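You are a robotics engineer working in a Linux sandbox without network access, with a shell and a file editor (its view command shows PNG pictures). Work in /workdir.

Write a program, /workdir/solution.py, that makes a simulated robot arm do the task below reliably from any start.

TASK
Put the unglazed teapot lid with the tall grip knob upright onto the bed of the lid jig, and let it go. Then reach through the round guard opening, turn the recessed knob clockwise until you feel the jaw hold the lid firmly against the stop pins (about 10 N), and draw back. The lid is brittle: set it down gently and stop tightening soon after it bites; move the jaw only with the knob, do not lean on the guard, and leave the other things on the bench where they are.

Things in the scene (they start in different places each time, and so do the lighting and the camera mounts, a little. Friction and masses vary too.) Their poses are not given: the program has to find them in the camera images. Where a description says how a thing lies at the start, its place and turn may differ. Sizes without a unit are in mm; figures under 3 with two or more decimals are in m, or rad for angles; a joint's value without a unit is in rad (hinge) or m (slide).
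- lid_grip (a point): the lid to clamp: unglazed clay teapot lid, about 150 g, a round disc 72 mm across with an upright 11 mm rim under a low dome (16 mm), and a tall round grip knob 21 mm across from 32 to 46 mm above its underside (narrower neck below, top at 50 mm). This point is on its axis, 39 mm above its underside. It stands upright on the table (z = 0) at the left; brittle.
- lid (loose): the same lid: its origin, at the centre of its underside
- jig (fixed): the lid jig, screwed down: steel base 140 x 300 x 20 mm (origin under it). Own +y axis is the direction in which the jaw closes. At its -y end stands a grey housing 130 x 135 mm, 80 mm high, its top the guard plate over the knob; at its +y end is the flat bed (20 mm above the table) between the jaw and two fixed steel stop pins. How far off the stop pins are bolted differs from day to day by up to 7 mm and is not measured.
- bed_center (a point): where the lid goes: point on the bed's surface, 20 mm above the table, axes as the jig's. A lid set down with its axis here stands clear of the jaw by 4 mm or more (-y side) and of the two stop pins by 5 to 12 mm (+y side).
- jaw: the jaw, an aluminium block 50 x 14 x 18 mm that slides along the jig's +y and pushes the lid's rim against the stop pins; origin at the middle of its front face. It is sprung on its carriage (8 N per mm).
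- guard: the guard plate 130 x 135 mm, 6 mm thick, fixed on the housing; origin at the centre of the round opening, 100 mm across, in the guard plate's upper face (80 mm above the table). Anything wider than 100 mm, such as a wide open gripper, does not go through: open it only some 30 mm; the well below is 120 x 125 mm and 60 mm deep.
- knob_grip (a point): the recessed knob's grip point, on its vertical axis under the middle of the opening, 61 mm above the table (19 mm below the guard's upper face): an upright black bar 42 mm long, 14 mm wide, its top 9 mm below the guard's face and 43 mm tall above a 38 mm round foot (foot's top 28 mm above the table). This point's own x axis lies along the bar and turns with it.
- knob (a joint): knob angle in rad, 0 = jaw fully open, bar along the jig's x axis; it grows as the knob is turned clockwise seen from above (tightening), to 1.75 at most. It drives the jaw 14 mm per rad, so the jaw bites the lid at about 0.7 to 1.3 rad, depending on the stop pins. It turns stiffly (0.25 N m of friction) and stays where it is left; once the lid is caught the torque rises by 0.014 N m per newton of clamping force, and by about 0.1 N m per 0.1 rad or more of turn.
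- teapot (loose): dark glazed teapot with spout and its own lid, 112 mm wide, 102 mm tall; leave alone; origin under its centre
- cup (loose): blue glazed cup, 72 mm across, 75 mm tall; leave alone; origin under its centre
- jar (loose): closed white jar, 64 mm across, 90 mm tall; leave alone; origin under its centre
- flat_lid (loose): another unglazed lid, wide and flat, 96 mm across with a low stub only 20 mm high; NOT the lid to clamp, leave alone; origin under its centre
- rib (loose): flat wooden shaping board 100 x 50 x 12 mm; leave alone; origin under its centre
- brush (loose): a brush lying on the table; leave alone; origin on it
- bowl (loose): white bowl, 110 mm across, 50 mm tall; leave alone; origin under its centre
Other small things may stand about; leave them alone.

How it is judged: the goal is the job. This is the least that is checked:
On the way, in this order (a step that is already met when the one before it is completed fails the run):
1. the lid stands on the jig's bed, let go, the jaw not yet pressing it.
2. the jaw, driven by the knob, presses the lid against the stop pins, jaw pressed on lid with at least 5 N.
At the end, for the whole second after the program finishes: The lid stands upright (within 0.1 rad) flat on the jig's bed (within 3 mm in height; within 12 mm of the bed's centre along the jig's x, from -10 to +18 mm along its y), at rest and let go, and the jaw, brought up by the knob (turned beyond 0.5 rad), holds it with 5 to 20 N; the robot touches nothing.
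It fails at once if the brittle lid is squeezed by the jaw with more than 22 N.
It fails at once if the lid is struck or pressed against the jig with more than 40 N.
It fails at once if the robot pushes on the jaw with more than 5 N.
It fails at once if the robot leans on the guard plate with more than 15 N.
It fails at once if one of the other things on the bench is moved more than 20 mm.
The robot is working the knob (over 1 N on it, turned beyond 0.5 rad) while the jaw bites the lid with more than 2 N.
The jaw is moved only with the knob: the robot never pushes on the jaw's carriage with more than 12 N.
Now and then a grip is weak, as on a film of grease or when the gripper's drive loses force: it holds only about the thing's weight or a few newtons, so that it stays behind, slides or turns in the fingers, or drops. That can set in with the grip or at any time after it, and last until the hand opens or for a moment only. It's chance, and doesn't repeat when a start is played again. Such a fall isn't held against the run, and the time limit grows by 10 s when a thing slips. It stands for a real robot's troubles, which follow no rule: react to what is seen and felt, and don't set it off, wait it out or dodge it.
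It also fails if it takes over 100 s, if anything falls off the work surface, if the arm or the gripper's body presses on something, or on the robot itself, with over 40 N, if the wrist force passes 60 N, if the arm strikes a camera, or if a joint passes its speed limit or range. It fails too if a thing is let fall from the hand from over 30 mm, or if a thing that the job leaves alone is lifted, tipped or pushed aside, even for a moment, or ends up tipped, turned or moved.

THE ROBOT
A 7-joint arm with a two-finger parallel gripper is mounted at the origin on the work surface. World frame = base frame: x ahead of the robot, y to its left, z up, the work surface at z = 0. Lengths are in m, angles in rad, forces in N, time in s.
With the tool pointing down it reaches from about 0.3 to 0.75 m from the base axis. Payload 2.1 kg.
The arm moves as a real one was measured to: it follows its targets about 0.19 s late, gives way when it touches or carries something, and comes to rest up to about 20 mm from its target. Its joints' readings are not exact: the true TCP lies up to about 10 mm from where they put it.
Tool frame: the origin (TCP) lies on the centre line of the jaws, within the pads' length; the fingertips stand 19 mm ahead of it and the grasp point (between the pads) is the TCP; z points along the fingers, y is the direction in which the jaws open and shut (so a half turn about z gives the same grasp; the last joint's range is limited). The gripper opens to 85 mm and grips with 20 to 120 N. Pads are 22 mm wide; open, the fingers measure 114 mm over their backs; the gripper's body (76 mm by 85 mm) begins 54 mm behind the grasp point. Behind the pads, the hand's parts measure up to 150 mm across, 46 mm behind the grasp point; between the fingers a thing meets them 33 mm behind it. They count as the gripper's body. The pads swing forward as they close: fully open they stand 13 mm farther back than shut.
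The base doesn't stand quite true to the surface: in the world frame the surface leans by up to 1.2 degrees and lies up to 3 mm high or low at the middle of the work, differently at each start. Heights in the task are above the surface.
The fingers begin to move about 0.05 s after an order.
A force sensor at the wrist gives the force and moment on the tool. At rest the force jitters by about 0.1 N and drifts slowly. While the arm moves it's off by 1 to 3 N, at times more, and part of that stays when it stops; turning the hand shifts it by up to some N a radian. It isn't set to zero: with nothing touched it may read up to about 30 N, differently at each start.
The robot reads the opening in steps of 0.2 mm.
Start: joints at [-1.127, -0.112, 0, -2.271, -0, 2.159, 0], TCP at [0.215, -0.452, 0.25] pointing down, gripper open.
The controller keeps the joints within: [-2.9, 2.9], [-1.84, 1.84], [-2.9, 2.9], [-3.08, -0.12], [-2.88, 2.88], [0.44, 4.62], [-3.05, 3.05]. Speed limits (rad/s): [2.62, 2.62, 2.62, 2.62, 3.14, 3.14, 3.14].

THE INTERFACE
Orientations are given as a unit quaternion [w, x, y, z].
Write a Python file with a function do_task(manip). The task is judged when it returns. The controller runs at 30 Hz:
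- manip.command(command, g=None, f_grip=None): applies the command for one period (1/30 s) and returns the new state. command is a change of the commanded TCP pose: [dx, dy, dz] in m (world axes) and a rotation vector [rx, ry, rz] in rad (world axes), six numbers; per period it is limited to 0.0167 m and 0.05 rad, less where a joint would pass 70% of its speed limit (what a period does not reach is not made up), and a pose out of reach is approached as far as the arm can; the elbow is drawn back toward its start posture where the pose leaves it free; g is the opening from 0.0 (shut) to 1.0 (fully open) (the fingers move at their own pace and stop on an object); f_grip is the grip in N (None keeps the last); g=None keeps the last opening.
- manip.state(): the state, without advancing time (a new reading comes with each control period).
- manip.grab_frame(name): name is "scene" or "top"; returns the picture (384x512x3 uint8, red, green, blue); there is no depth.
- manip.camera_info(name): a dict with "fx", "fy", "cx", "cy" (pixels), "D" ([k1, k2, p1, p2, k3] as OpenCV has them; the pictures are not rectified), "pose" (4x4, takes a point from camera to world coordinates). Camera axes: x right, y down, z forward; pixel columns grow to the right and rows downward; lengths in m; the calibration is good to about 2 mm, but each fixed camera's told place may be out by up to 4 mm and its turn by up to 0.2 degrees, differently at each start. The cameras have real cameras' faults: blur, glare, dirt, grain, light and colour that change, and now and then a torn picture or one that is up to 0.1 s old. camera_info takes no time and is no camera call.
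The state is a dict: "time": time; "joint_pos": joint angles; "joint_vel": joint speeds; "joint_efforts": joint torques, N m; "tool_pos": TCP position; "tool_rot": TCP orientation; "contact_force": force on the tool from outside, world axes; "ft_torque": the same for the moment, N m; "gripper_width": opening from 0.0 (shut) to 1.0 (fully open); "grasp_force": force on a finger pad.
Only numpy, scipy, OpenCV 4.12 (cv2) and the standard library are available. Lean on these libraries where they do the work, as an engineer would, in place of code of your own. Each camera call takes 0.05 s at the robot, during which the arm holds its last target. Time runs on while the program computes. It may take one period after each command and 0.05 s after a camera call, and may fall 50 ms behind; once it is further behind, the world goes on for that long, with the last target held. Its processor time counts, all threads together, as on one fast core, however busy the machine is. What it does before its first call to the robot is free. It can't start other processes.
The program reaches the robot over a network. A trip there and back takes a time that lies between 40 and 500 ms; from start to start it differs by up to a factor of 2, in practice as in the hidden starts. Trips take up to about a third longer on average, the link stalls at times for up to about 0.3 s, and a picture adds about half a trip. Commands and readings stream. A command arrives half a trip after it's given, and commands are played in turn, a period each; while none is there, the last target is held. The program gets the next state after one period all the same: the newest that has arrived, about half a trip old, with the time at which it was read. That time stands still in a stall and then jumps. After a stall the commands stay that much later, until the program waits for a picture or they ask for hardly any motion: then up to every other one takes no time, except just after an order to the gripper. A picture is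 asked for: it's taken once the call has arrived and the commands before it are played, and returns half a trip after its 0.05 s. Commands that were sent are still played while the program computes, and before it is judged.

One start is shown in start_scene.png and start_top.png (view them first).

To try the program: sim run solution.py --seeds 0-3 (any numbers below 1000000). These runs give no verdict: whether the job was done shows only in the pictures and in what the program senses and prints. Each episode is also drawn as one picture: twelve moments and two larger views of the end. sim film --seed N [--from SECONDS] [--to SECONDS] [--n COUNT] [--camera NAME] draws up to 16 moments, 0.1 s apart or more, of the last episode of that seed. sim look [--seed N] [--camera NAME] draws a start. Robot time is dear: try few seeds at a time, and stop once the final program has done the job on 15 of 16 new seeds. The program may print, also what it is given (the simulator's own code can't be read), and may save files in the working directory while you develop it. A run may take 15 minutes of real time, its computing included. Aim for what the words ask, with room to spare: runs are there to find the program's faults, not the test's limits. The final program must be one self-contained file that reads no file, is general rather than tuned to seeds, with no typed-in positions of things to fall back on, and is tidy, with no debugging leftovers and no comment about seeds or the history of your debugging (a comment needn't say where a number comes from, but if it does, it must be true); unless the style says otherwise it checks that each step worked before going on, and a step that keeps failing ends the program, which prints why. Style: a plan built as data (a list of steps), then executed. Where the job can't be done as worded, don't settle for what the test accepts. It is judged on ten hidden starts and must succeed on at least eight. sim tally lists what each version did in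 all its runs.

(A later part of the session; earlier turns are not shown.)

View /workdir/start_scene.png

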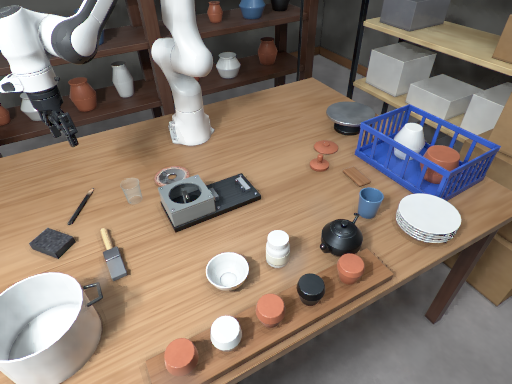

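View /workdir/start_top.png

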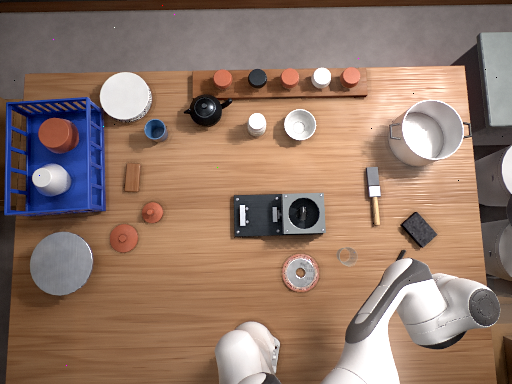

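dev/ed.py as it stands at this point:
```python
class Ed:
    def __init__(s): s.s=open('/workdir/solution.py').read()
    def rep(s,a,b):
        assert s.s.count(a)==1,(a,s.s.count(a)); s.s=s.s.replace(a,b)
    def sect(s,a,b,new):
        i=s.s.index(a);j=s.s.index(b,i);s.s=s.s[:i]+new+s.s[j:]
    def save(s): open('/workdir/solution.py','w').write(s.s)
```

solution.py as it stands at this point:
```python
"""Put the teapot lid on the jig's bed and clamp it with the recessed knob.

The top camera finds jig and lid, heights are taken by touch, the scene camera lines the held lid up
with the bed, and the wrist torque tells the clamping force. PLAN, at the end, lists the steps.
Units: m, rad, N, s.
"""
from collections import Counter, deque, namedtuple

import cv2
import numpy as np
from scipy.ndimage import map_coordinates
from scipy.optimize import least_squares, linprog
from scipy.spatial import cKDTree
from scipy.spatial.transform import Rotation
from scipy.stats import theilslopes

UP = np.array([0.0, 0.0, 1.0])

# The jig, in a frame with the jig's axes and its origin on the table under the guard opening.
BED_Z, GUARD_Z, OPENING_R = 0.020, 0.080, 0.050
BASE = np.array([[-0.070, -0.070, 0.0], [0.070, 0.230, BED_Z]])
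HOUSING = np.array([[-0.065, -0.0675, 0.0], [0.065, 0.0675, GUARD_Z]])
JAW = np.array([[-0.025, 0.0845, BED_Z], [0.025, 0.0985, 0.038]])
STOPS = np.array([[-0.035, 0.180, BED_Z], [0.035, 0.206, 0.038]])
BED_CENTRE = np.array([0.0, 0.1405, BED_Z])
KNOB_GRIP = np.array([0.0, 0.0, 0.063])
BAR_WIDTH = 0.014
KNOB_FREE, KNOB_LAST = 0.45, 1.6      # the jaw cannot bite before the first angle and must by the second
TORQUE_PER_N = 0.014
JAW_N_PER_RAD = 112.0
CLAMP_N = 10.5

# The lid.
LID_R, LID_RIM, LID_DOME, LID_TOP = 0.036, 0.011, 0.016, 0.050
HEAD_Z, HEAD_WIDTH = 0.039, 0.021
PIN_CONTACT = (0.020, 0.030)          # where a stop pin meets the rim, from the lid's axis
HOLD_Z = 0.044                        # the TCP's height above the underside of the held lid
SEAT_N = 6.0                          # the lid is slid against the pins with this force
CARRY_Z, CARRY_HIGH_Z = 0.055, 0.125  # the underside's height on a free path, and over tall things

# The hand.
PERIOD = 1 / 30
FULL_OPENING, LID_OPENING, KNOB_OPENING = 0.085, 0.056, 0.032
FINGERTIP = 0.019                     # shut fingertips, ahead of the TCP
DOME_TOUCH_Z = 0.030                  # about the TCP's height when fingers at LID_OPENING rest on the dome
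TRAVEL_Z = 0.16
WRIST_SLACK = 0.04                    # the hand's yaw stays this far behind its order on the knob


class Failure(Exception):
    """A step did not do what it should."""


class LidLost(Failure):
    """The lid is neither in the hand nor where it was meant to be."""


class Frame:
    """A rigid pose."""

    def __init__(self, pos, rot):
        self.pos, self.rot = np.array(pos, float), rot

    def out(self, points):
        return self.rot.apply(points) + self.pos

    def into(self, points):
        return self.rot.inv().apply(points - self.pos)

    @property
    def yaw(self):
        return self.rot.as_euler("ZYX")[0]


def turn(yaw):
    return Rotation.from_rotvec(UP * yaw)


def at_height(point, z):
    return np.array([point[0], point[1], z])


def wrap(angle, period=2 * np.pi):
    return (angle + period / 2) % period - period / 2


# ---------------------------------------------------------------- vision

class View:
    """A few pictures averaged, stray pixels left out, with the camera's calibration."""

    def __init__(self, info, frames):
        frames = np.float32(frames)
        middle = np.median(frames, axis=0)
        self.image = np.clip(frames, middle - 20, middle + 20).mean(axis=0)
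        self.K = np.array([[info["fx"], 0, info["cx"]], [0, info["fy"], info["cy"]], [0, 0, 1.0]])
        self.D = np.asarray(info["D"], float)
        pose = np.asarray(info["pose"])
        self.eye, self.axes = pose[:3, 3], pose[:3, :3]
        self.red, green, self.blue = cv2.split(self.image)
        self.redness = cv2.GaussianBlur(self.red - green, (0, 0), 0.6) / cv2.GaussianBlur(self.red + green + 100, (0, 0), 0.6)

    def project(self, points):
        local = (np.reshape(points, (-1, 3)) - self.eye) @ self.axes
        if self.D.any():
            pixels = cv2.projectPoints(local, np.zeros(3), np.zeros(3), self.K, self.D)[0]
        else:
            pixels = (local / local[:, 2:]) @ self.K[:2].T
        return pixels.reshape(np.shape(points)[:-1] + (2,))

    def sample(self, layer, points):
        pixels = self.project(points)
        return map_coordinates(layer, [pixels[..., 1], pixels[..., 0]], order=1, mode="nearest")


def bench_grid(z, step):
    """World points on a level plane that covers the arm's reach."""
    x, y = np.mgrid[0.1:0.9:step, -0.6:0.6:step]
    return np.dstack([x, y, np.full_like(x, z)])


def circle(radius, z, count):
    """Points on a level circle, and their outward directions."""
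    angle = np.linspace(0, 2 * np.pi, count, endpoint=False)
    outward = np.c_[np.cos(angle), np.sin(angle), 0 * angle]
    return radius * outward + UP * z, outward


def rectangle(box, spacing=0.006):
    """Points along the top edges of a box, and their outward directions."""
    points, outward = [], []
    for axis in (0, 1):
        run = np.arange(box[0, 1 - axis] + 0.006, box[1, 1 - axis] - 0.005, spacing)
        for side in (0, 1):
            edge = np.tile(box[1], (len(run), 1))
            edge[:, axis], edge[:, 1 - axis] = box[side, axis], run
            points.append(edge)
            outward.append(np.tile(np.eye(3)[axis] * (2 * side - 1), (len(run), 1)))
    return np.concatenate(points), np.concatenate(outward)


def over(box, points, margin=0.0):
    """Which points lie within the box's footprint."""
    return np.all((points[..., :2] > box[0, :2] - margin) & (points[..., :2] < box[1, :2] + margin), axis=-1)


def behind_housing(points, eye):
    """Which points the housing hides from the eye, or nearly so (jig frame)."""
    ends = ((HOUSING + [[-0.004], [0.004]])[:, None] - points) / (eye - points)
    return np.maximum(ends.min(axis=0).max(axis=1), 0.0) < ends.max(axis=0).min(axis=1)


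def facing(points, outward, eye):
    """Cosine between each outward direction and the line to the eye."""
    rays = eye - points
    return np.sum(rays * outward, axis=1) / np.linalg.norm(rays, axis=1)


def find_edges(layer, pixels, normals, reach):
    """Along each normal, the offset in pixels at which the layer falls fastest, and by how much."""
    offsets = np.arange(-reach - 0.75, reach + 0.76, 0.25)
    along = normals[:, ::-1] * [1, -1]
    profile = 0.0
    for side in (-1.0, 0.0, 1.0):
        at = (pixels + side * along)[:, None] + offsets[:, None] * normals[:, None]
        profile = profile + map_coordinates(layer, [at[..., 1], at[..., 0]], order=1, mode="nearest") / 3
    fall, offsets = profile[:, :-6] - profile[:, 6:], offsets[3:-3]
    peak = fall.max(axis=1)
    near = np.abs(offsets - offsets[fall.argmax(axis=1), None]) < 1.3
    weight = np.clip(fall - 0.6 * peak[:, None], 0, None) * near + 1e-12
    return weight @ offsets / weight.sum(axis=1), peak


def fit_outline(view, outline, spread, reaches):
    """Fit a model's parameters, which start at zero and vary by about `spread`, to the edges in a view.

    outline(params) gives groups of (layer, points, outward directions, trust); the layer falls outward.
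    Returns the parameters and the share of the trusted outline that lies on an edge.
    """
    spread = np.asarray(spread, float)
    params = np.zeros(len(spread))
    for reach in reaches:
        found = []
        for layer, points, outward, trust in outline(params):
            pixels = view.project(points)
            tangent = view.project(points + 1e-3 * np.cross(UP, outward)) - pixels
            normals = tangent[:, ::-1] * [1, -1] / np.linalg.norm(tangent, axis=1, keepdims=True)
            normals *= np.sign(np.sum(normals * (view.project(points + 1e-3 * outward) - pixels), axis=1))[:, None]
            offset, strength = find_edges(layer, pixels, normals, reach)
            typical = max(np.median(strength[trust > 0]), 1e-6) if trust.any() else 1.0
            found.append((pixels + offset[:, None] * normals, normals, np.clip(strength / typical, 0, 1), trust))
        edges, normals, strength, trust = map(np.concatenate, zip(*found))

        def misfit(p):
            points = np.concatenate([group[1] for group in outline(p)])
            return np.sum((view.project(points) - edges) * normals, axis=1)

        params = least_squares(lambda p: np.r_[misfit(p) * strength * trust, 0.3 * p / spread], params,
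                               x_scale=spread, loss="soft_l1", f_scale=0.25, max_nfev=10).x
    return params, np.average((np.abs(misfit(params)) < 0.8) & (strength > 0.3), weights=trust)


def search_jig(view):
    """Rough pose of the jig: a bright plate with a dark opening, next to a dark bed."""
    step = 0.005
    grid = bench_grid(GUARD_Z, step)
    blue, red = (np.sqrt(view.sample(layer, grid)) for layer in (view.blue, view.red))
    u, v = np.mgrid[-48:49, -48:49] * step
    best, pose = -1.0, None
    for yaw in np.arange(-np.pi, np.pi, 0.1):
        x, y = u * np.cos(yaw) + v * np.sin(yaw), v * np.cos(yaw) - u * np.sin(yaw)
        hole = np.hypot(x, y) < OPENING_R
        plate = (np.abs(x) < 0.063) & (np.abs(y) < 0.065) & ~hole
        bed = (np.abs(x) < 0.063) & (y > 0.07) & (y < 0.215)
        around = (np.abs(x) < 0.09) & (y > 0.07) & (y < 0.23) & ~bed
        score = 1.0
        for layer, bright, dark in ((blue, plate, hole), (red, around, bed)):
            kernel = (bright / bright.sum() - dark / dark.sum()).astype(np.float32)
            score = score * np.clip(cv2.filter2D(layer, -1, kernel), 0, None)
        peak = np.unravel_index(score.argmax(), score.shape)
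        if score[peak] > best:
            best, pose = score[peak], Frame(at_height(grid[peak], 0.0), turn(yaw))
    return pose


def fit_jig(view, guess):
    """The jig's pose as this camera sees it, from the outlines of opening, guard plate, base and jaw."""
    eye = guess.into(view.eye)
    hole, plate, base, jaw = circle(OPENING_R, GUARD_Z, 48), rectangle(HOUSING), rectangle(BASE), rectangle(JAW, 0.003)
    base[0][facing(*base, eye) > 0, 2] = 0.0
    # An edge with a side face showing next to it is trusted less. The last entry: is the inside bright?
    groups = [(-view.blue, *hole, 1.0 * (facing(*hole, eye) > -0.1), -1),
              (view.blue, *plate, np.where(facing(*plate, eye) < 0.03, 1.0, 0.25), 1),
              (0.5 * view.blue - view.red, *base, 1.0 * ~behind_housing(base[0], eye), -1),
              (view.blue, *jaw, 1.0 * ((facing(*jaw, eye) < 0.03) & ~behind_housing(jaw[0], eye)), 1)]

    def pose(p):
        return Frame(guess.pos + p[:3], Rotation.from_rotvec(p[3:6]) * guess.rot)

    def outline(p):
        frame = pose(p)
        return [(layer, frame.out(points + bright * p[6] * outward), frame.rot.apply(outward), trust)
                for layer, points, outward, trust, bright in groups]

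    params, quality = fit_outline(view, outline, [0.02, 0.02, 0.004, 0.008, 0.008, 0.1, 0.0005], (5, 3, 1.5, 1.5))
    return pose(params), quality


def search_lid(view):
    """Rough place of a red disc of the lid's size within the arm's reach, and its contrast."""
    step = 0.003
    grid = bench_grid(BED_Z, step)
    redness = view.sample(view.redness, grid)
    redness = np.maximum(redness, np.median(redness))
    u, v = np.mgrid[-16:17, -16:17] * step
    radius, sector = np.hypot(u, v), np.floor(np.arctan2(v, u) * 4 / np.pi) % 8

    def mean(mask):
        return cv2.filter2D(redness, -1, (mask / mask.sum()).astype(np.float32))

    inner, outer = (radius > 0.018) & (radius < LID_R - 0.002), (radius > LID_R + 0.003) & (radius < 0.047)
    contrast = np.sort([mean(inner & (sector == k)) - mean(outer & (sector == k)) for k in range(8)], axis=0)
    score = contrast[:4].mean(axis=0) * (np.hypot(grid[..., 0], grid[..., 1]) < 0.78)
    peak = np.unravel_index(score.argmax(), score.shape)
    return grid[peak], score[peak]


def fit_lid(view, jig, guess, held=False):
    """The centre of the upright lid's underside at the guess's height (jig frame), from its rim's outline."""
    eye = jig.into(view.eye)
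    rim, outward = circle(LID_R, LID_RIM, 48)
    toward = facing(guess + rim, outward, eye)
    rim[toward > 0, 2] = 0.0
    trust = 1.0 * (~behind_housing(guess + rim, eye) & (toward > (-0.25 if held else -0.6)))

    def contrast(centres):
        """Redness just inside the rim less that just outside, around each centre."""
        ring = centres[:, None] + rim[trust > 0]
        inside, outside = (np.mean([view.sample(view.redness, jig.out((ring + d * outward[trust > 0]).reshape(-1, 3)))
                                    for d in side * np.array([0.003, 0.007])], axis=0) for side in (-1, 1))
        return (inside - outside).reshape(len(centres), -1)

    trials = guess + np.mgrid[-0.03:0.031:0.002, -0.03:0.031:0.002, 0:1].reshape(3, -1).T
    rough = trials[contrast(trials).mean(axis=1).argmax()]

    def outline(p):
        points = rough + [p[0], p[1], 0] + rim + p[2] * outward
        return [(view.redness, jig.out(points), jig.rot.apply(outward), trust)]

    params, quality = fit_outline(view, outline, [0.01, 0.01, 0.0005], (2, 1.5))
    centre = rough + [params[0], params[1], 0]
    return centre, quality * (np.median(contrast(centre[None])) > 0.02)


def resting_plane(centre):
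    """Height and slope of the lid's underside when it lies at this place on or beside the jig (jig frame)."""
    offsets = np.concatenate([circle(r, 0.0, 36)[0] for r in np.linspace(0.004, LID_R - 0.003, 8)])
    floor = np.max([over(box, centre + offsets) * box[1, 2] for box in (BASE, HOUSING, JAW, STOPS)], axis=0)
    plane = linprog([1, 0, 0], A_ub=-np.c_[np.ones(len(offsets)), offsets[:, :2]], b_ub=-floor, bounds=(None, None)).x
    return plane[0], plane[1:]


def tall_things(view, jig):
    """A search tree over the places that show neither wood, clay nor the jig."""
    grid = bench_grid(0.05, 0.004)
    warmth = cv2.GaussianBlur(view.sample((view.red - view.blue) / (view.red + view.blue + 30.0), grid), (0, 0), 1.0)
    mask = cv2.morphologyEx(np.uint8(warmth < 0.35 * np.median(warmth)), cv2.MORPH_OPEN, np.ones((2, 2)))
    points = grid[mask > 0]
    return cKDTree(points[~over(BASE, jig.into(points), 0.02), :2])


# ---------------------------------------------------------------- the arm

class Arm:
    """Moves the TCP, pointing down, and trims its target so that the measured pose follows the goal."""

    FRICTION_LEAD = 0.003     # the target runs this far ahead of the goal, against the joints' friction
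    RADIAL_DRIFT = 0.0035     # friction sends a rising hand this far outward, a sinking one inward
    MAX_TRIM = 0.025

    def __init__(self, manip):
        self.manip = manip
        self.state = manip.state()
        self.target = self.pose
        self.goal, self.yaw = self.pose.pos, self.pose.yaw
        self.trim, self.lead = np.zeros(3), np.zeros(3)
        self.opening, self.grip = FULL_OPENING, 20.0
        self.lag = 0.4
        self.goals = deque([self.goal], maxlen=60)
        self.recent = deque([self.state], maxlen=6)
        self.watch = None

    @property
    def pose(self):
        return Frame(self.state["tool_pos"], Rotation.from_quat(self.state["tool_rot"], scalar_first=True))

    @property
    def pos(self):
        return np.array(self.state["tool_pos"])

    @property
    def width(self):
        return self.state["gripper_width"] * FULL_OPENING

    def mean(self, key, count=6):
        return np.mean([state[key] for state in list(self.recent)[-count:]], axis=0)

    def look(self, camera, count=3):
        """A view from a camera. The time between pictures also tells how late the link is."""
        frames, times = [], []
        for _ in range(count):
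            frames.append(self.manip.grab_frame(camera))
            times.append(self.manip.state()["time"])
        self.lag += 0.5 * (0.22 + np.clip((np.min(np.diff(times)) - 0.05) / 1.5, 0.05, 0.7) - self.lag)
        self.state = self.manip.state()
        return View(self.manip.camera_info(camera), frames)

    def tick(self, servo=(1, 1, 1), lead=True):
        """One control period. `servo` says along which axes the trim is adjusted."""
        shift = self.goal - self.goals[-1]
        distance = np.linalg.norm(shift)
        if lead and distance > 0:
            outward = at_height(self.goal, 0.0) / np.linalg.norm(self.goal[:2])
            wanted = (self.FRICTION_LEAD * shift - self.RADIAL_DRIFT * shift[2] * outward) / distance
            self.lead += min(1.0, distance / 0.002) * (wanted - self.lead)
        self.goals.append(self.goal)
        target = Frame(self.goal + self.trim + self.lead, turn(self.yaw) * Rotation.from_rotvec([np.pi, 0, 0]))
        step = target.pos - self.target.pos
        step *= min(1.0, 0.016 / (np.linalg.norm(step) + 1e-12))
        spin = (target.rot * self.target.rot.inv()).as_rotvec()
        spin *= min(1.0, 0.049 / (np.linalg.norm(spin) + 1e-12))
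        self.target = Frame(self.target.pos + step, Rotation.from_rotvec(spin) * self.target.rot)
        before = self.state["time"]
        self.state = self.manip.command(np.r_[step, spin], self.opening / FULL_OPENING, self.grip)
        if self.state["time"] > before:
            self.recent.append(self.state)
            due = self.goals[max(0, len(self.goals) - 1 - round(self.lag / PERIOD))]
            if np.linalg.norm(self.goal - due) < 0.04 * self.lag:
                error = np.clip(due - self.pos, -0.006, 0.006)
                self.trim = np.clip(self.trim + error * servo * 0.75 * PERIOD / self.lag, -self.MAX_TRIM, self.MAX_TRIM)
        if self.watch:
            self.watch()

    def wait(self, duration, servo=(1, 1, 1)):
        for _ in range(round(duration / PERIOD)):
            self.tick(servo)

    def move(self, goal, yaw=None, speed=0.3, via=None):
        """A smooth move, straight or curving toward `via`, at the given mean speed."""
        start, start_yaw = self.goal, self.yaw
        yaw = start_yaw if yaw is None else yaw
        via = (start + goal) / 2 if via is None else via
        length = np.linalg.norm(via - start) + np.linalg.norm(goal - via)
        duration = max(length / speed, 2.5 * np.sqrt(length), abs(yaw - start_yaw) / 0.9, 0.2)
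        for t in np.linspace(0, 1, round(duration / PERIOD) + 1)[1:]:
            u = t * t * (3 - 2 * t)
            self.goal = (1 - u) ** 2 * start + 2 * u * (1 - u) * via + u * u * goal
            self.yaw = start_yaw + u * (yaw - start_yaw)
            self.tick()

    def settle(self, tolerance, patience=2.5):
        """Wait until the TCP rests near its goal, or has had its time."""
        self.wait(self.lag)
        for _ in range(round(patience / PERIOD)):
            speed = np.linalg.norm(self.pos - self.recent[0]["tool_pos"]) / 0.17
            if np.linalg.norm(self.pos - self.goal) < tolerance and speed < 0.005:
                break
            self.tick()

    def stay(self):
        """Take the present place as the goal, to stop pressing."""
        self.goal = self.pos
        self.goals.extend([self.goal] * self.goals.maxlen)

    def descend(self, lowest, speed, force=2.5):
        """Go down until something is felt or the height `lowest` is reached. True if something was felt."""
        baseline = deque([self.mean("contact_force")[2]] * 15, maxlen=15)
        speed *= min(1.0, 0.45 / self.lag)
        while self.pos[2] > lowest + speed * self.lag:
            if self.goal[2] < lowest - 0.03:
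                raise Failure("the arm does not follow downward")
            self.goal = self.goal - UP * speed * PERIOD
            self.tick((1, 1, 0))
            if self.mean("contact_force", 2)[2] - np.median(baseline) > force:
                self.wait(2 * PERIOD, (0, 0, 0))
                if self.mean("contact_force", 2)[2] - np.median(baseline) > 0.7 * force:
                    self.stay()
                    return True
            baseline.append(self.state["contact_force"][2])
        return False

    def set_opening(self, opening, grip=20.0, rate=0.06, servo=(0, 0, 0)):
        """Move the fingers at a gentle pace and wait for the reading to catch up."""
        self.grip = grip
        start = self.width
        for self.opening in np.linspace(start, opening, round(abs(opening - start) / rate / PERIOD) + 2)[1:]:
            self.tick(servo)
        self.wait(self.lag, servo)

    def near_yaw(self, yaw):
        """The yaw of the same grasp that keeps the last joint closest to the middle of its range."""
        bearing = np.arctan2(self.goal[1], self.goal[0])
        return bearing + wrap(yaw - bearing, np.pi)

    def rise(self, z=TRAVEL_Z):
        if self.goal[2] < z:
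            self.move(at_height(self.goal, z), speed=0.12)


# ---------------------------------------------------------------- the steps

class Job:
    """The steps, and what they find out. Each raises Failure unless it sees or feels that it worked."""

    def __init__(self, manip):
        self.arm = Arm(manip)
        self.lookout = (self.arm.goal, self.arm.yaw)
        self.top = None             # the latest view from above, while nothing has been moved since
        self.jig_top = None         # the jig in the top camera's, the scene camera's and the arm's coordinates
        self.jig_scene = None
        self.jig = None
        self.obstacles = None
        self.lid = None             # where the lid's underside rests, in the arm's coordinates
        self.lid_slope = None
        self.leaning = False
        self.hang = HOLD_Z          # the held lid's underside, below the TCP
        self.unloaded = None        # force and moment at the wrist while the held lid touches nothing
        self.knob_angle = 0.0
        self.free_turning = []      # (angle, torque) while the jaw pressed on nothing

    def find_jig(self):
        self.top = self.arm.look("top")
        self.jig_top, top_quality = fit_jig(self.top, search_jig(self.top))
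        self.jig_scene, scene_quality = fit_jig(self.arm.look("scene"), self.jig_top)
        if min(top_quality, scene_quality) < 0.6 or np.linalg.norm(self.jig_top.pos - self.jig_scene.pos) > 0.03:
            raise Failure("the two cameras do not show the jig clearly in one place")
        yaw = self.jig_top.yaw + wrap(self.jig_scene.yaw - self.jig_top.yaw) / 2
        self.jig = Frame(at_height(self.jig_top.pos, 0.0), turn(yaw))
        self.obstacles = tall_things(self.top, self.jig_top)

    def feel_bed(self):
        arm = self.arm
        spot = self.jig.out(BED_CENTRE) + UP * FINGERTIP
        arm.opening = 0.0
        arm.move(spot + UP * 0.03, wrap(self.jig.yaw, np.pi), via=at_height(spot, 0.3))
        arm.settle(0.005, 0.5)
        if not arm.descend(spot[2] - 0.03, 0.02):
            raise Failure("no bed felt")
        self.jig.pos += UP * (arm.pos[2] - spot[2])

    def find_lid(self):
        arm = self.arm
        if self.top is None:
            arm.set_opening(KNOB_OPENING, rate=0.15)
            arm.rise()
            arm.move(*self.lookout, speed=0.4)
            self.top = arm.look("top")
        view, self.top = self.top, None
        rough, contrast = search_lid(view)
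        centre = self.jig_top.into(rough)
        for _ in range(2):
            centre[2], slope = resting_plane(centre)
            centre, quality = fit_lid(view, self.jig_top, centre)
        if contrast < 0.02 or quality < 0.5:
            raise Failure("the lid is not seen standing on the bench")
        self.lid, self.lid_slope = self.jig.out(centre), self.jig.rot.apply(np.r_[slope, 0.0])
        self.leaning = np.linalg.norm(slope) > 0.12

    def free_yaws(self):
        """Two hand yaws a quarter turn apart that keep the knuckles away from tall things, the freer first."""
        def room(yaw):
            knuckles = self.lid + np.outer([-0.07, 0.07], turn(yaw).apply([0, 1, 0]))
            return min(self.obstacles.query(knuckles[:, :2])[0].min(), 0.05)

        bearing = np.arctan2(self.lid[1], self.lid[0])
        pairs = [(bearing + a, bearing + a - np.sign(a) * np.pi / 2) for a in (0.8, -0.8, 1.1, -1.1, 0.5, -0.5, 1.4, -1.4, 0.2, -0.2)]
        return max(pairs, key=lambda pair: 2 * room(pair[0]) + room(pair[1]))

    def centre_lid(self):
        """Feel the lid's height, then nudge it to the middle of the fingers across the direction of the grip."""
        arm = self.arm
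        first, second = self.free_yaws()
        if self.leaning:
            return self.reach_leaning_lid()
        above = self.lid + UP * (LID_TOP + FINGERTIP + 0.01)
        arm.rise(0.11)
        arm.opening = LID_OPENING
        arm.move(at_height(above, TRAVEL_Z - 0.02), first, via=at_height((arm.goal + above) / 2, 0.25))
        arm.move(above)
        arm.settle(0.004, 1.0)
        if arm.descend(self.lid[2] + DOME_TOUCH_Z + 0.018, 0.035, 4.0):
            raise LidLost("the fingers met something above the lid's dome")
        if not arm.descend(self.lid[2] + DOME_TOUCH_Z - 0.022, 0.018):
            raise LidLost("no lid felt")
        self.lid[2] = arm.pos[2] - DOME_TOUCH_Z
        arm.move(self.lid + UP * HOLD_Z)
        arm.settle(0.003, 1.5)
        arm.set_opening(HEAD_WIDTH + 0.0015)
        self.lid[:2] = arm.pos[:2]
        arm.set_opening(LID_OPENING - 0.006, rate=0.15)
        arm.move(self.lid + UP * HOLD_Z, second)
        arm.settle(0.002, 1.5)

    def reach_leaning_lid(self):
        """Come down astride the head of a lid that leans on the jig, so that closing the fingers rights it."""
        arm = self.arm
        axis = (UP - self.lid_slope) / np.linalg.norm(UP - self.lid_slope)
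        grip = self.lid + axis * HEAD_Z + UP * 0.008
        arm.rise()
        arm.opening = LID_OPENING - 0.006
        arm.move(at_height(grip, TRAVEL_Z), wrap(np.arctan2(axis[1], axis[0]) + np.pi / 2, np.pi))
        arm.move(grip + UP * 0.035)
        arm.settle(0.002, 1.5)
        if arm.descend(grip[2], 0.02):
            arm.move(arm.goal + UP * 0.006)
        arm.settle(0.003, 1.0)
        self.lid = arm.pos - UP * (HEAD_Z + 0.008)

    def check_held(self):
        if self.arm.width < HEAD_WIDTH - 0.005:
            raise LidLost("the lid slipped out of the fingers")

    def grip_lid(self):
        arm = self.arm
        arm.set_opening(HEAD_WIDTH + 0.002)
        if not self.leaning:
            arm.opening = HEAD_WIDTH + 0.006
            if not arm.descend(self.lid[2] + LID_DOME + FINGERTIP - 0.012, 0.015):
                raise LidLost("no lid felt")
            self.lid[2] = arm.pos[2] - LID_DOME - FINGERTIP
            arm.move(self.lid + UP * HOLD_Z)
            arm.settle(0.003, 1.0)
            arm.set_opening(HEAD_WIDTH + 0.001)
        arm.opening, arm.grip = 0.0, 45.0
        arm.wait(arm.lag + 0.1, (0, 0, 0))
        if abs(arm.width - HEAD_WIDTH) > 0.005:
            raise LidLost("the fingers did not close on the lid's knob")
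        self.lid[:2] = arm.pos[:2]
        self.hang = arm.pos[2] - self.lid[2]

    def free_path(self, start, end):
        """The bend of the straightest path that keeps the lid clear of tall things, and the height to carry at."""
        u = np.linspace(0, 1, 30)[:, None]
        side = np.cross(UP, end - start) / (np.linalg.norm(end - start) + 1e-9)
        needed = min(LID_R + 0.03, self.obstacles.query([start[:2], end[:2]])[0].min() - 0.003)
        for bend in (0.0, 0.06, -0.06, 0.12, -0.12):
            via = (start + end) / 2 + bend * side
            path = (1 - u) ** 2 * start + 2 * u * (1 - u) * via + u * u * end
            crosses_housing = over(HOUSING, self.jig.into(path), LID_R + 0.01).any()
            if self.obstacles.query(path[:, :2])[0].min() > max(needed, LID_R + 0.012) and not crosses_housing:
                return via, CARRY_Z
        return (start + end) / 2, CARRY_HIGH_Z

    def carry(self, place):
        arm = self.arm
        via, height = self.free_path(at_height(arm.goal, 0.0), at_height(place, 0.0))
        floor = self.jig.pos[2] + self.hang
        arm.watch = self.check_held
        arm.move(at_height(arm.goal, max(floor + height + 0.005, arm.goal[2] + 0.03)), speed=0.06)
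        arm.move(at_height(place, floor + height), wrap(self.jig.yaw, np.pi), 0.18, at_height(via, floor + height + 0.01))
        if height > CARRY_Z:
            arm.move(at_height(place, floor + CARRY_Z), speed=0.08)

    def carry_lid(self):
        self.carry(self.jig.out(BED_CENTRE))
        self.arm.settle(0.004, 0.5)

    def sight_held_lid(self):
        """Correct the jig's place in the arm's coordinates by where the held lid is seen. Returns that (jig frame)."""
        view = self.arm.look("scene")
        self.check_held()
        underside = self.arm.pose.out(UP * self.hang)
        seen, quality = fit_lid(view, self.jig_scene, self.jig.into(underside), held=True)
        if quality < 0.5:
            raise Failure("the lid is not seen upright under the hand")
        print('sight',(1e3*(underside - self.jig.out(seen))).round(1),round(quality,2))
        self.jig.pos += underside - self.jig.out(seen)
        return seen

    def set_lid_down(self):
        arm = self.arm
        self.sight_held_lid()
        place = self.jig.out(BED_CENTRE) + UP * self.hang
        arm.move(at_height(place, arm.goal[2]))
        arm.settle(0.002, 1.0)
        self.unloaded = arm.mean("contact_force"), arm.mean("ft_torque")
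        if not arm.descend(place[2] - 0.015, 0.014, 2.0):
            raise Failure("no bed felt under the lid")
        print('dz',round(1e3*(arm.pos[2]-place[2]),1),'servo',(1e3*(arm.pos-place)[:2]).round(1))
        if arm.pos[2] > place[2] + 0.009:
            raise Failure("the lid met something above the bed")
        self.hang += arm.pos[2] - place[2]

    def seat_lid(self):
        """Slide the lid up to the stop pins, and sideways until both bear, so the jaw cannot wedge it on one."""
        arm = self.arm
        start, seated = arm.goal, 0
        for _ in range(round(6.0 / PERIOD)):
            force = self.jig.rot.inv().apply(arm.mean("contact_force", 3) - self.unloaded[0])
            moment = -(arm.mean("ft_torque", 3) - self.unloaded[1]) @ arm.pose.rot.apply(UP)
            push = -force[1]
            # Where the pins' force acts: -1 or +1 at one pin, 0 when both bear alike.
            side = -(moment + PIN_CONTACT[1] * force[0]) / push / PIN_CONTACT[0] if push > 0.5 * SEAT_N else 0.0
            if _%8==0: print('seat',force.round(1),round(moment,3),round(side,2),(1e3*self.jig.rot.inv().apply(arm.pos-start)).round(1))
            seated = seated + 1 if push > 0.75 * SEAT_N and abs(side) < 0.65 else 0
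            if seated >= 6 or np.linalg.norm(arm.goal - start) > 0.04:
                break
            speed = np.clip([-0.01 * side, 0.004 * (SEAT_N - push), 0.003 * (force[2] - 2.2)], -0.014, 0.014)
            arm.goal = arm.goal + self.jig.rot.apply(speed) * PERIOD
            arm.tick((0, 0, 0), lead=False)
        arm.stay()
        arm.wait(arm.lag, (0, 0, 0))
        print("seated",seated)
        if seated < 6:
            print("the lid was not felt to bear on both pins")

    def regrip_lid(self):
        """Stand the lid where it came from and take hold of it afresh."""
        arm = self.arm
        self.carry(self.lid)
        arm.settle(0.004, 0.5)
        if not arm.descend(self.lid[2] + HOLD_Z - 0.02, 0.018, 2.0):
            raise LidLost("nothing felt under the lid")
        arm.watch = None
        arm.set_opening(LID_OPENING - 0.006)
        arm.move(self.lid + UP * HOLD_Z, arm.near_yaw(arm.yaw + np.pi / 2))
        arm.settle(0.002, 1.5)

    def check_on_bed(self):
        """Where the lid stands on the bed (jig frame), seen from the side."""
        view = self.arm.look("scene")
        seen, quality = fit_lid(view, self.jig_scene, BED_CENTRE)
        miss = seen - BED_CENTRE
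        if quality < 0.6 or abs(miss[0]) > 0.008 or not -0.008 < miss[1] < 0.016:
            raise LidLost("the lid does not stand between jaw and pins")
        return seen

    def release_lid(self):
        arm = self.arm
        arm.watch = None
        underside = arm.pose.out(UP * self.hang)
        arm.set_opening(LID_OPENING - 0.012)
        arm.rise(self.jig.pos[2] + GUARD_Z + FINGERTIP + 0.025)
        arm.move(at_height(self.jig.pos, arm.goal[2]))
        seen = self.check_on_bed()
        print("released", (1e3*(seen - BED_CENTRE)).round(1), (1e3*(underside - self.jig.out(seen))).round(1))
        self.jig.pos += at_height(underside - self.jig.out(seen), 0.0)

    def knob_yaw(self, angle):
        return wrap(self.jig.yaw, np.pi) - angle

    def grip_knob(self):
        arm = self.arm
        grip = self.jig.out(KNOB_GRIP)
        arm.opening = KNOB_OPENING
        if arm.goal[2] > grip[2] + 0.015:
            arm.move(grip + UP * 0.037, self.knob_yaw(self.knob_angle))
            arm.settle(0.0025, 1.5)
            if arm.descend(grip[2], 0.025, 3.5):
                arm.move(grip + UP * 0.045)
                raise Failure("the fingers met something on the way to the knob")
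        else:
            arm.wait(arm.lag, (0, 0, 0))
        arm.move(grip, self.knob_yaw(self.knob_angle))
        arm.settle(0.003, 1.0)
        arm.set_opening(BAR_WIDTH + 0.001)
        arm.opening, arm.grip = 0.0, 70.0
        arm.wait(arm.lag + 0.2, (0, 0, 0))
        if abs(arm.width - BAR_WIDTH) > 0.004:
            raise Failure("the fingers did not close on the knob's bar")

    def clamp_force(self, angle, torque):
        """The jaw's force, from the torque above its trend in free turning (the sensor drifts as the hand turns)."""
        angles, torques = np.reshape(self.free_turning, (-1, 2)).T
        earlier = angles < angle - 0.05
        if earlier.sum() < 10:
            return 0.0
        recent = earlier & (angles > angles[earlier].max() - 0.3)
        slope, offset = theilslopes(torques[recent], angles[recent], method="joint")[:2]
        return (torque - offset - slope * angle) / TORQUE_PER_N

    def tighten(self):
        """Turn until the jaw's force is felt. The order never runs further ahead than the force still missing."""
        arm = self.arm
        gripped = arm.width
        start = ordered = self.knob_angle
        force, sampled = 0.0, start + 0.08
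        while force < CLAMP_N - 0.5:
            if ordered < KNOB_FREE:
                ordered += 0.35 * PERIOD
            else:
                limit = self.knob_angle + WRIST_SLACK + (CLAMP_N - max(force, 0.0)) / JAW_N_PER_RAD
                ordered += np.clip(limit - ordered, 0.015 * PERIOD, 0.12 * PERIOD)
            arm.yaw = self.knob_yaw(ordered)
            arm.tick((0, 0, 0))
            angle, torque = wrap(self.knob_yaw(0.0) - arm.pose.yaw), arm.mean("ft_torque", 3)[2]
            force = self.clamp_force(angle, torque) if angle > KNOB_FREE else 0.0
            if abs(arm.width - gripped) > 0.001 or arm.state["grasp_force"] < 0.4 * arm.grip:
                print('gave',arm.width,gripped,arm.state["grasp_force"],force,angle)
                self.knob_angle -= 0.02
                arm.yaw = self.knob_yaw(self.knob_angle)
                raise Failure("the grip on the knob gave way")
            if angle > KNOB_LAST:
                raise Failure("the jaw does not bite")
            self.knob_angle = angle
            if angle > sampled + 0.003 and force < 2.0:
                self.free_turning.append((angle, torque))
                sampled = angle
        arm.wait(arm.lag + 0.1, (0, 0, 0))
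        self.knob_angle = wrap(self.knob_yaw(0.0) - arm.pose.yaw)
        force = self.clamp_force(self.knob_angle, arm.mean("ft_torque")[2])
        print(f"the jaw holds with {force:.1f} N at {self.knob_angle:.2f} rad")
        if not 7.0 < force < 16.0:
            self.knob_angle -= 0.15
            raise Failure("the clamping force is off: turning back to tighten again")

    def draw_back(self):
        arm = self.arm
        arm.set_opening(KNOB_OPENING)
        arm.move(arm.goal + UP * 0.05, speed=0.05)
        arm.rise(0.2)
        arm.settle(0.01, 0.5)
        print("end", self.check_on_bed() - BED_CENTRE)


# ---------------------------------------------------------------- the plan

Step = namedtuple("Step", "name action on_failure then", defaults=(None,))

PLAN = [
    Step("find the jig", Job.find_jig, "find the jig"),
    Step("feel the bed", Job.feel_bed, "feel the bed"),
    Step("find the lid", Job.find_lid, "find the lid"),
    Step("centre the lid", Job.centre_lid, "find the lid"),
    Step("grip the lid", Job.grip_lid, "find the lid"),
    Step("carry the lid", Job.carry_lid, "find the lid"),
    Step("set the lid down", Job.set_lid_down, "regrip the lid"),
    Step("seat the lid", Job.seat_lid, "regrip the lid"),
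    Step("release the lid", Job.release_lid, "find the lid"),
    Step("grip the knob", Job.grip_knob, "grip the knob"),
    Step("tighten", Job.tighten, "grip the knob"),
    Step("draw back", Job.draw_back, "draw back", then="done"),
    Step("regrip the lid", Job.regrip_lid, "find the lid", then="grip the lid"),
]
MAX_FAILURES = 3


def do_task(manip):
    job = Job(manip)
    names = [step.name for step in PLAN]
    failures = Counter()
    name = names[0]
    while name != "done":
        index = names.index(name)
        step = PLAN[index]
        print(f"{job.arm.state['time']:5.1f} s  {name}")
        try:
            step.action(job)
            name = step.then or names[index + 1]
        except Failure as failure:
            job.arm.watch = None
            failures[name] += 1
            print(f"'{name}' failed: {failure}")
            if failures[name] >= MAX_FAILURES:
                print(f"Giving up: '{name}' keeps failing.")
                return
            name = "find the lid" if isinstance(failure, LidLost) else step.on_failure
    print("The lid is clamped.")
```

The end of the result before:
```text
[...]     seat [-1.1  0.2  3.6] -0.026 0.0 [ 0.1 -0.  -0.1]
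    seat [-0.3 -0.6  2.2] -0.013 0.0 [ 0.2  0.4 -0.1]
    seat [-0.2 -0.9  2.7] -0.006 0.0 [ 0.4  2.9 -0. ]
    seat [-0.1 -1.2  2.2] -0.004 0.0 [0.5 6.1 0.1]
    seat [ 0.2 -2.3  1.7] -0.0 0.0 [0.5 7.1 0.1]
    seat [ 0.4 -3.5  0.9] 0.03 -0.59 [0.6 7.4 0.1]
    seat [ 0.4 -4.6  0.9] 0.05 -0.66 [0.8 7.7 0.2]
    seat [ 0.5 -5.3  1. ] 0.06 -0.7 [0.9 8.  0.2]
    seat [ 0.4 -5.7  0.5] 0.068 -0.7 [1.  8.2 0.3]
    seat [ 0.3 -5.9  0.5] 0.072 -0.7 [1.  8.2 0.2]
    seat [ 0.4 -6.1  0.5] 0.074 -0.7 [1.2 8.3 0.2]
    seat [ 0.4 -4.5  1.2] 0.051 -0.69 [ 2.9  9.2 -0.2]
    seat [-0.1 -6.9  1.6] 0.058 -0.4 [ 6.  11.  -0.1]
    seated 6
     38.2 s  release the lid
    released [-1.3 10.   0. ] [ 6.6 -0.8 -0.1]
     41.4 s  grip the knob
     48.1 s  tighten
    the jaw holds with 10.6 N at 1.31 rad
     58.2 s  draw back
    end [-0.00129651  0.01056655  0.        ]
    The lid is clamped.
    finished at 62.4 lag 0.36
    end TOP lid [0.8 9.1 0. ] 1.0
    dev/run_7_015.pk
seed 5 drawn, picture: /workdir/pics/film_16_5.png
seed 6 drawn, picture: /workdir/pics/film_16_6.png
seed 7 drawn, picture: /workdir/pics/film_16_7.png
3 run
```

```bash
cd /workdir/dev; python3 - <<'E'
from ed import *
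e=Ed()
e.rep("CARRY_Z, CARRY_HIGH_Z = 0.055, 0.125","CARRY_Z, CARRY_HIGH_Z = 0.063, 0.125")
e.rep("DOME_TOUCH_Z = 0.030                  # about the TCP's height when fingers at LID_OPENING rest on the dome\n",
"WIDE_TOUCH_Z = 0.030                  # the TCP above the lid's underside when open fingers rest on the dome\nCLOSE_TOUCH_Z = 0.0365                # the same with the fingers close to the lid's knob\n")
e.rep("LID_R, LID_RIM, LID_DOME, LID_TOP = 0.036, 0.011, 0.016, 0.050","LID_R, LID_RIM, LID_TOP = 0.036, 0.011, 0.050")
e.rep("HOLD_Z = 0.044 ","HOLD_Z = 0.045 ")
e.rep("FULL_OPENING, LID_OPENING, KNOB_OPENING = 0.085, 0.056, 0.032","FULL_OPENING, LID_OPENING, KNOB_OPENING = 0.085, 0.056, 0.034")
e.sect("    def descend(","    def set_opening",'''    def descend(self, lowest, speed, force=2.5):
        """Go down until the height `lowest` is near, or a force stops the hand. True in the second case."""
        baseline = deque([self.mean("contact_force")[2]] * 21, maxlen=21)
        speed *= min(1.0, 0.45 / self.lag)
        while self.pos[2] > lowest + speed * self.lag:
            if self.goal[2] < lowest - 0.03:
                raise Failure("the arm does not follow downward")
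            self.goal = self.goal - UP * speed * PERIOD
            self.tick((1, 1, 0))
            felt = self.mean("contact_force", 3)[2] - np.median(baseline)
            if felt > 3 * force or (felt > force and self.speed(3) < 0.6 * speed):
                self.stay()
                return True
            if felt < force:
                baseline.append(self.state["contact_force"][2])
        return False

''')
e.rep('''    def look(self''','''    def speed(self, count=6):
        states = list(self.recent)[-count:]
        first, last = states[0], states[-1]
        return np.linalg.norm(np.subtract(last["tool_pos"], first["tool_pos"])) / max(last["time"] - first["time"], PERIOD)

    def look(self''')
e.rep('''            speed = np.linalg.norm(self.pos - self.recent[0]["tool_pos"]) / 0.17
            if np.linalg.norm(self.pos - self.goal) < tolerance and speed < 0.005:''','''            if np.linalg.norm(self.pos - self.goal) < tolerance and self.speed() < 0.006:''')
e.sect("    def near_yaw","    def rise","")
e.sect("        self.lid, self.lid_slope = self.jig.out","    def check_held",'''        self.lid, self.lid_slope = self.jig.out(centre), self.jig.rot.apply(np.r_[slope, 0.0])
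        self.on_jig, self.leaning = centre[2] > 0.002, np.linalg.norm(slope) > 0.12
        if self.leaning:
            axis = (UP - self.lid_slope) / np.linalg.norm(UP - self.lid_slope)
            self.lid += HEAD_Z * (axis - UP)

    def grip_yaws(self):
        """Two hand yaws a quarter turn apart. They keep the knuckles away from tall things, or end with the
        fingers closing along a leaning lid's slope, which rights it."""
        def room(yaw):
            knuckles = self.lid + np.outer([-0.07, 0.07], turn(yaw).apply([0, 1, 0]))
            return min(self.obstacles.query(knuckles[:, :2])[0].min(), 0.05)

        bearing = np.arctan2(self.lid[1], self.lid[0])
        angles = (0.8, -0.8, 1.1, -1.1, 0.5, -0.5, 1.4, -1.4, 0.2, -0.2)
        if self.leaning:
            angles = [wrap(np.arctan2(self.lid_slope[1], self.lid_slope[0]) - bearing, np.pi)]
        pairs = [(bearing + angle, bearing + angle - np.copysign(np.pi / 2, angle)) for angle in angles]
        return max(pairs, key=lambda pair: 2 * room(pair[0]) + room(pair[1]))

    def reach_lid(self):
        """Come down astride the lid's knob. On the table, which is not quite level, feel the lid's height."""
        arm = self.arm
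        above = self.lid + UP * (LID_TOP + FINGERTIP + 0.01)
        arm.rise(0.11)
        arm.opening = LID_OPENING
        arm.move(at_height(above, TRAVEL_Z - 0.02), self.grip_yaws()[0], via=at_height((arm.goal + above) / 2, 0.25))
        arm.move(above)
        arm.settle(0.004, 0.7)
        if arm.descend(self.lid[2] + HOLD_Z + 0.003, 0.03, 4.0):
            raise LidLost("the fingers met something above the lid's dome")
        if not self.on_jig:
            if not arm.descend(self.lid[2] + WIDE_TOUCH_Z - 0.022, 0.018):
                raise LidLost("no lid felt")
            self.lid[2] = arm.pos[2] - WIDE_TOUCH_Z
            self.parking = self.lid.copy() if self.parking is None else self.parking
        arm.move(self.lid + UP * HOLD_Z)
        arm.settle(0.003, 1.0)

    def centre_lid(self):
        """Nudge the lid to the middle of the fingers, then turn the hand to grip across that direction."""
        arm = self.arm
        second = self.grip_yaws()[1]
        arm.set_opening(HEAD_WIDTH + 0.0015)
        if arm.width > HEAD_WIDTH + 0.006:
            raise LidLost("something stops the fingers short of the lid's knob")
        self.lid[:2] = arm.pos[:2]
        arm.set_opening(LID_OPENING - 0.008, rate=0.15)
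        arm.move(self.lid + UP * HOLD_Z, second)
        arm.settle(0.002, 1.0)

''')
e.sect("    def grip_lid","    def free_path",'''    def grip_lid(self):
        """Grip the lid's knob at a height felt from the dome next to it."""
        arm = self.arm
        arm.set_opening(HEAD_WIDTH + 0.002)
        if not self.leaning:
            self.lid[:2] = arm.pos[:2]
            arm.opening = HEAD_WIDTH + 0.006
            if not arm.descend(self.lid[2] + CLOSE_TOUCH_Z - 0.015, 0.015):
                raise LidLost("no lid felt")
            self.lid[2] = arm.pos[2] - CLOSE_TOUCH_Z
            arm.move(self.lid + UP * HOLD_Z)
            arm.settle(0.003, 0.7)
            arm.set_opening(HEAD_WIDTH + 0.001)
        self.hang = arm.pos[2] - self.lid[2]
        arm.close(45.0)
        if abs(arm.width - HEAD_WIDTH) > 0.005:
            raise LidLost("the fingers did not close on the lid's knob")
        if arm.state["grasp_force"] < 0.4 * arm.grip:
            arm.set_opening(LID_OPENING - 0.02)
            raise Failure("the grip is weak")

''')
e.rep("    def rise(",'''    def close(self, grip):
        self.opening, self.grip = 0.0, grip
        self.wait(self.lag + 0.2, (0, 0, 0))

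    def rise(''')
e.rep('''        arm.opening, arm.grip = 0.0, 70.0
        arm.wait(arm.lag + 0.2, (0, 0, 0))
''','''        arm.close(70.0)
''')
e.rep("        self.leaning = False\n","        self.on_jig = self.leaning = False\n        self.parking = None         # where the lid first stood: a free place on the table\n")
e.rep('''        if not arm.descend(place[2] - 0.015, 0.014, 2.0):
''','''        if not (arm.descend(place[2] + 0.008, 0.02) or arm.descend(place[2] - 0.015, 0.012, 2.0)):
''')
e.rep("        arm.settle(0.002, 1.0)\n        self.unloaded","        arm.settle(0.002, 0.7)\n        self.unloaded")
e.rep("abs(side) < 0.65","abs(side) < 0.5")
e.rep("[-0.01 * side,","[-0.017 * side,")
e.sect("    def regrip_lid","    def check_on_bed",'''    def park_lid(self):
        """Stand the lid where it came from and open the fingers around it, to take hold of it afresh."""
        arm = self.arm
        self.carry(self.parking)
        arm.settle(0.004, 0.5)
        if not arm.descend(self.parking[2] + HOLD_Z - 0.02, 0.02):
            raise LidLost("nothing felt under the lid")
        arm.watch = None
        self.lid, self.on_jig, self.leaning = at_height(arm.pos, self.parking[2]), False, False
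        arm.set_opening(LID_OPENING - 0.008)
        arm.move(self.lid + UP * HOLD_Z)
        arm.settle(0.003, 1.0)

''')
e.rep('''        arm.settle(0.01, 0.5)
        print("end", self.check_on_bed() - BED_CENTRE)
''','''        arm.settle(0.01, 0.5)
        if arm.pos[2] < self.jig.pos[2] + GUARD_Z + 2 * FINGERTIP:
            raise Failure("the hand has not come out of the guard")

    def check_result(self):
        print("end", (1e3*(self.lid_on_bed() - BED_CENTRE)).round(1))
''')
e.s=e.s.replace("check_on_bed","lid_on_bed").replace('raise LidLost("the lid does not stand between','raise Failure("the lid does not stand between')
e.rep("            arm.settle(0.0025, 1.5)","            arm.settle(0.003, 1.0)")
e.rep("        arm.settle(0.003, 1.0)\n        arm.set_opening(BAR_WIDTH","        arm.settle(0.003, 0.6)\n        arm.set_opening(BAR_WIDTH")
e.sect("PLAN = [","MAX_FAILURES",'''PLAN = [
    Step("find the jig", Job.find_jig, "find the jig"),
    Step("feel the bed", Job.feel_bed, "feel the bed"),
    Step("find the lid", Job.find_lid, "find the lid"),
    Step("reach the lid", Job.reach_lid, "find the lid"),
    Step("centre the lid", Job.centre_lid, "find the lid"),
    Step("grip the lid", Job.grip_lid, "grip the lid"),
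    Step("carry the lid", Job.carry_lid, "find the lid"),
    Step("set the lid down", Job.set_lid_down, "park the lid"),
    Step("seat the lid", Job.seat_lid, "park the lid"),
    Step("release the lid", Job.release_lid, "find the lid"),
    Step("grip the knob", Job.grip_knob, "grip the knob"),
    Step("tighten", Job.tighten, "grip the knob"),
    Step("draw back", Job.draw_back, "draw back"),
    Step("check the result", Job.check_result, "check the result", then="done"),
    Step("park the lid", Job.park_lid, "find the lid", then="grip the lid"),
]
''')
e.save()
E
cd ..; cat > dev/drop_tail.py <<'E'
# opens the fingers briefly once, at a place that depends on the start
def HOOK(r,c,g,f):
    j=r.job;a=j.arm
    if not hasattr(r,'n'): r.n=0;r.y=DROP[int(abs(r.m.state()['contact_force'][0])*10+.0)%1] if False else None
    if r.y is None and j.jig is not None: r.y=min(DROP,key=lambda d:abs(d[0]-j.jig.yaw))[1:]
    if a.watch and r.n==0:
        p=j.jig.into(a.pos)
        if p[1]<r.y[0] and p[2]<r.y[1]: r.n=1;print('DROP at',p.round(3),a.state['time'])
    if 0<r.n<6: r.n+=1;g=0.36
    return c,g,f
E
(cat solution.py dev/rec_tail.py dev/drop_tail.py; echo "DROP=[(.07,.19,1),(.27,.16,.085),(-.245,.29,1)]") > rec.py; sim run rec.py --seeds 0-2
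```

```text
seed 0: ran (88.83 s, 0.55 s of it while the program computed)
  peaks (forces smoothed over 0.04 s; joint_speed as a share of its limit): {'wrist_N': 15.18, 'joint_speed': 0.43}
  printed:
      0.0 s  find the jig
      2.0 s  feel the bed
      7.5 s  find the lid
      7.5 s  reach the lid
     15.5 s  centre the lid
     19.5 s  grip the lid
     23.6 s  carry the lid
    DROP at [0.063 0.188 0.109] 26.4083
    'carry the lid' failed: the lid slipped out of the fingers
     27.2 s  find the lid
     31.4 s  reach the lid
     37.9 s  centre the lid
     42.5 s  grip the lid
     47.2 s  carry the lid
     49.6 s  set the lid down
    sight [-3.6 -2.8  0. ] 1.0
    dz -0.1 servo [ 0.3 -1.3]
     55.1 s  seat the lid
    seat [-1.1  0.   2.1] -0.003 0.0 [0. 0. 0.]
    seat [-1.2 -0.2  4.1] -0.009 0.0 [ 1.2  0.2 -0.2]
    seat [-0.  -0.1 -0.2] 0.002 0.0 [3.7 0.8 1.2]
    seat [-0.1  0.2 -0.1] 0.005 0.0 [5.1 3.3 2.2]
    seat [-0.1 -0.1  0. ] 0.002 0.0 [5.2 6.  2.6]
    seat [-0.2 -0.4  0. ] -0.001 0.0 [4.6 8.6 2.6]
    seat [-0.2 -1.4  0.3] -0.005 0.0 [4.3 8.9 2.1]
    seat [-1.2 -2.7  1.9] -0.02 0.0 [2.9 9.8 0.1]
    seat [-1.7 -4.7  2.9] -0.03 0.86 [2.9 9.9 0.1]
    seat [-2.  -6.5  3.9] -0.046 0.83 [ 2.8 10.1  0.1]
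    seat [-2.6 -7.9  5.5] -0.053 0.83 [ 2.8 10.2  0.1]
    seat [-2.4 -8.3  6.1] -0.054 0.77 [ 2.8 10.2  0.1]
    seat [-1.1 -7.4  4.8] -0.086 0.81 [ 2.5 10.2  0. ]
    seat [-0.2 -5.5  2.5] -0.099 0.96 [ 1.1 10.8  0.1]
    seat [ 2.4 -4.2 -1.1] -0.061 -0.12 [-1.5 11.6  0.6]
    seat [ 3.6 -4.4 -1.6] -0.044 -0.71 [-2.3 11.6  1.3]
    seat [ 4.4 -5.3 -1.3] -0.051 -0.75 [-2.8 11.6  1.7]
    seat [ 4.2 -6.  -1.5] -0.036 -0.74 [-2.8 11.7  1.8]
    seat [ 3.9 -6.3 -1.4] -0.013 -0.82 [-2.5 11.8  1.7]
    seat [ 3.3 -7.4  1. ] 0.02 -0.8 [-2.  11.8  1.3]
    seat [ 2.5 -6.8  2.6] 0.014 -0.66 [-1.4 11.8  0.2]
    seat [-0.3 -6.5  5.3] 0.037 -0.21 [-1.  11.6 -0.1]
    seated 6
     61.1 s  release the lid
    released [1.4 9.  0. ] [-1.9  1.1  0. ]
     64.5 s  grip the knob
     70.2 s  tighten
    the jaw holds with 10.3 N at 1.22 rad
     80.1 s  draw back
     83.2 s  check the result
    end [ 1.  10.7  0. ]
    The lid is clamped.
    finished at 84.2 lag 0.38
    end TOP lid [2.8 9.3 0. ] 1.0
    dev/run_10_029.pk
seed 1: ran (76.76 s, 0.46 s of it while the program computed)
  peaks (forces smoothed over 0.04 s; joint_speed as a share of its limit): {'wrist_N': 10.21, 'joint_speed': 0.41}
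  printed:
      0.0 s  find the jig
      1.6 s  feel the bed
      7.0 s  find the lid
      7.0 s  reach the lid
     14.5 s  centre the lid
     18.1 s  grip the lid
     22.2 s  carry the lid
     26.3 s  set the lid down
    sight [  6.5 -13.7   0. ] 1.0
    DROP at [-0.001  0.14   0.085] 29.5417
    dz 11.2 servo [ 3.  -0.5]
    'set the lid down' failed: the lid met something above the bed
     30.1 s  park the lid
     38.1 s  grip the lid
     42.5 s  carry the lid
     46.8 s  set the lid down
    sight [ 3.8 -0.5  0. ] 1.0
    dz 0.3 servo [ 2.2 -0.4]
     51.8 s  seat the lid
    seat [-0.3  0.4  2.3] -0.009 0.0 [0. 0. 0.]
    seat [-0.8  0.4  3.4] -0.011 0.0 [ 0.6 -0.1 -0. ]
    seat [-0.2 -0.1  0.2] -0.004 0.0 [1.6 1.6 0.2]
    seat [-0.2 -0.3  0.9] -0.003 0.0 [2.7 4.3 0.1]
    seat [-0.2 -0.7  0.7] -0.002 0.0 [3.3 5.8 0.1]
    seat [-0.4 -1.4  0.6] 0.0 0.0 [3.3 5.9 0.1]
    seat [-0.7 -2.3  1.2] 0.008 0.0 [ 3.3  6.2 -0. ]
    seat [-1.2 -3.3  1.7] 0.02 0.25 [ 3.5  6.4 -0.1]
    seat [-2.2 -3.9  3.4] 0.03 0.45 [ 3.5  6.8 -0.3]
    seat [-3.3 -4.8  5.7] 0.04 0.61 [ 3.4  7.  -0.5]
    seat [-3.2 -5.1  6.6] 0.044 0.52 [ 3.3  7.2 -0.7]
    seated 6
     55.0 s  release the lid
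    released [7.4 3.8 0. ] [-3.7  1.9 -0.8]
     58.1 s  grip the knob
     62.5 s  tighten
    the jaw holds with 11.1 N at 0.87 rad
     68.7 s  draw back
     71.8 s  check the result
    end [6.2 5.6 0. ]
    The lid is clamped.
    finished at 72.5 lag 0.34
    end TOP lid [6.6 3.7 0. ] 1.0
    dev/run_9_008.pk
seed 2: ran (85.03 s, 0.57 s of it while the program computed)
  peaks (forces smoothed over 0.04 s; joint_speed as a share of its limit): {'wrist_N': 12.11, 'joint_speed': 0.41}
  printed:
      0.0 s  find the jig
      1.9 s  feel the bed
      7.3 s  find the lid
      7.3 s  reach the lid
     15.5 s  centre the lid
     19.5 s  grip the lid
     23.6 s  carry the lid
    DROP at [-0.064  0.284  0.115] 26.2
    'carry the lid' failed: the lid slipped out of the fingers
     26.9 s  find the lid
     30.9 s  reach the lid
     38.6 s  centre the lid
     42.7 s  grip the lid
     46.8 s  carry the lid
     49.7 s  set the lid down
    sight [-3.6 -5.4  0. ] 1.0
    dz 3.2 servo [ 2.6 -0.3]
     54.9 s  seat the lid
    seat [-0.7 -0.3  2.3] -0.004 0.0 [0. 0. 0.]
    seat [-1.2 -0.4  3.8] -0.009 0.0 [ 0.4  0.1 -0.2]
    seat [ 0.3 -0.3 -0.3] -0.001 0.0 [3.3 2.  2.1]
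    seat [-0.1 -0.2 -0.4] -0.004 0.0 [3.6 5.1 2.6]
    seat [-0.4 -1.3  0.4] 0.005 0.0 [3.4 6.4 2.5]
    seat [-0.9 -1.8  0.9] 0.002 0.0 [2.5 7.1 0.5]
    seat [-0.9 -2.9  1.3] 0.0 0.0 [2.5 7.3 0.4]
    seat [-1.3 -4.3  2.3] -0.01 0.59 [2.4 7.5 0.3]
    seat [-1.4 -5.2  2.6] -0.017 0.57 [2.3 7.7 0.3]
    seat [-1.5 -6.2  2.8] -0.022 0.54 [2.3 7.9 0.3]
    seat [-1.6 -6.8  3.2] -0.027 0.56 [2.3 8.  0.3]
    seat [-1.6 -6.9  3.4] -0.027 0.54 [2.2 8.1 0.2]
    seat [-1.3 -6.9  4. ] -0.032 0.53 [2.  8.1 0.1]
    seat [-0.9 -6.9  4.7] -0.048 0.54 [ 1.9  8.  -0. ]
    seat [-0.  -5.4  3.8] -0.059 0.56 [ 1.3  8.2 -0. ]
    seat [ 1.2 -5.3  1.9] -0.028 -0.08 [-0.1  9.   0. ]
    seated 6
     59.4 s  release the lid
    released [0.4 8.5 0. ] [1.7 0.3 0.1]
     62.7 s  grip the knob
     67.8 s  tighten
    the jaw holds with 11.1 N at 1.20 rad
     76.8 s  draw back
     79.9 s  check the result
    end [0.1 9.2 0. ]
    The lid is clamped.
    finished at 80.8 lag 0.36
    end TOP lid [1.9 8.1 0. ] 1.0
    dev/run_8_002.pk
seed 0 drawn, picture: /workdir/pics/film_19_0.png
seed 1 drawn, picture: /workdir/pics/film_19_1.png
seed 2 drawn, picture: /workdir/pics/film_19_2.png
3 run
```

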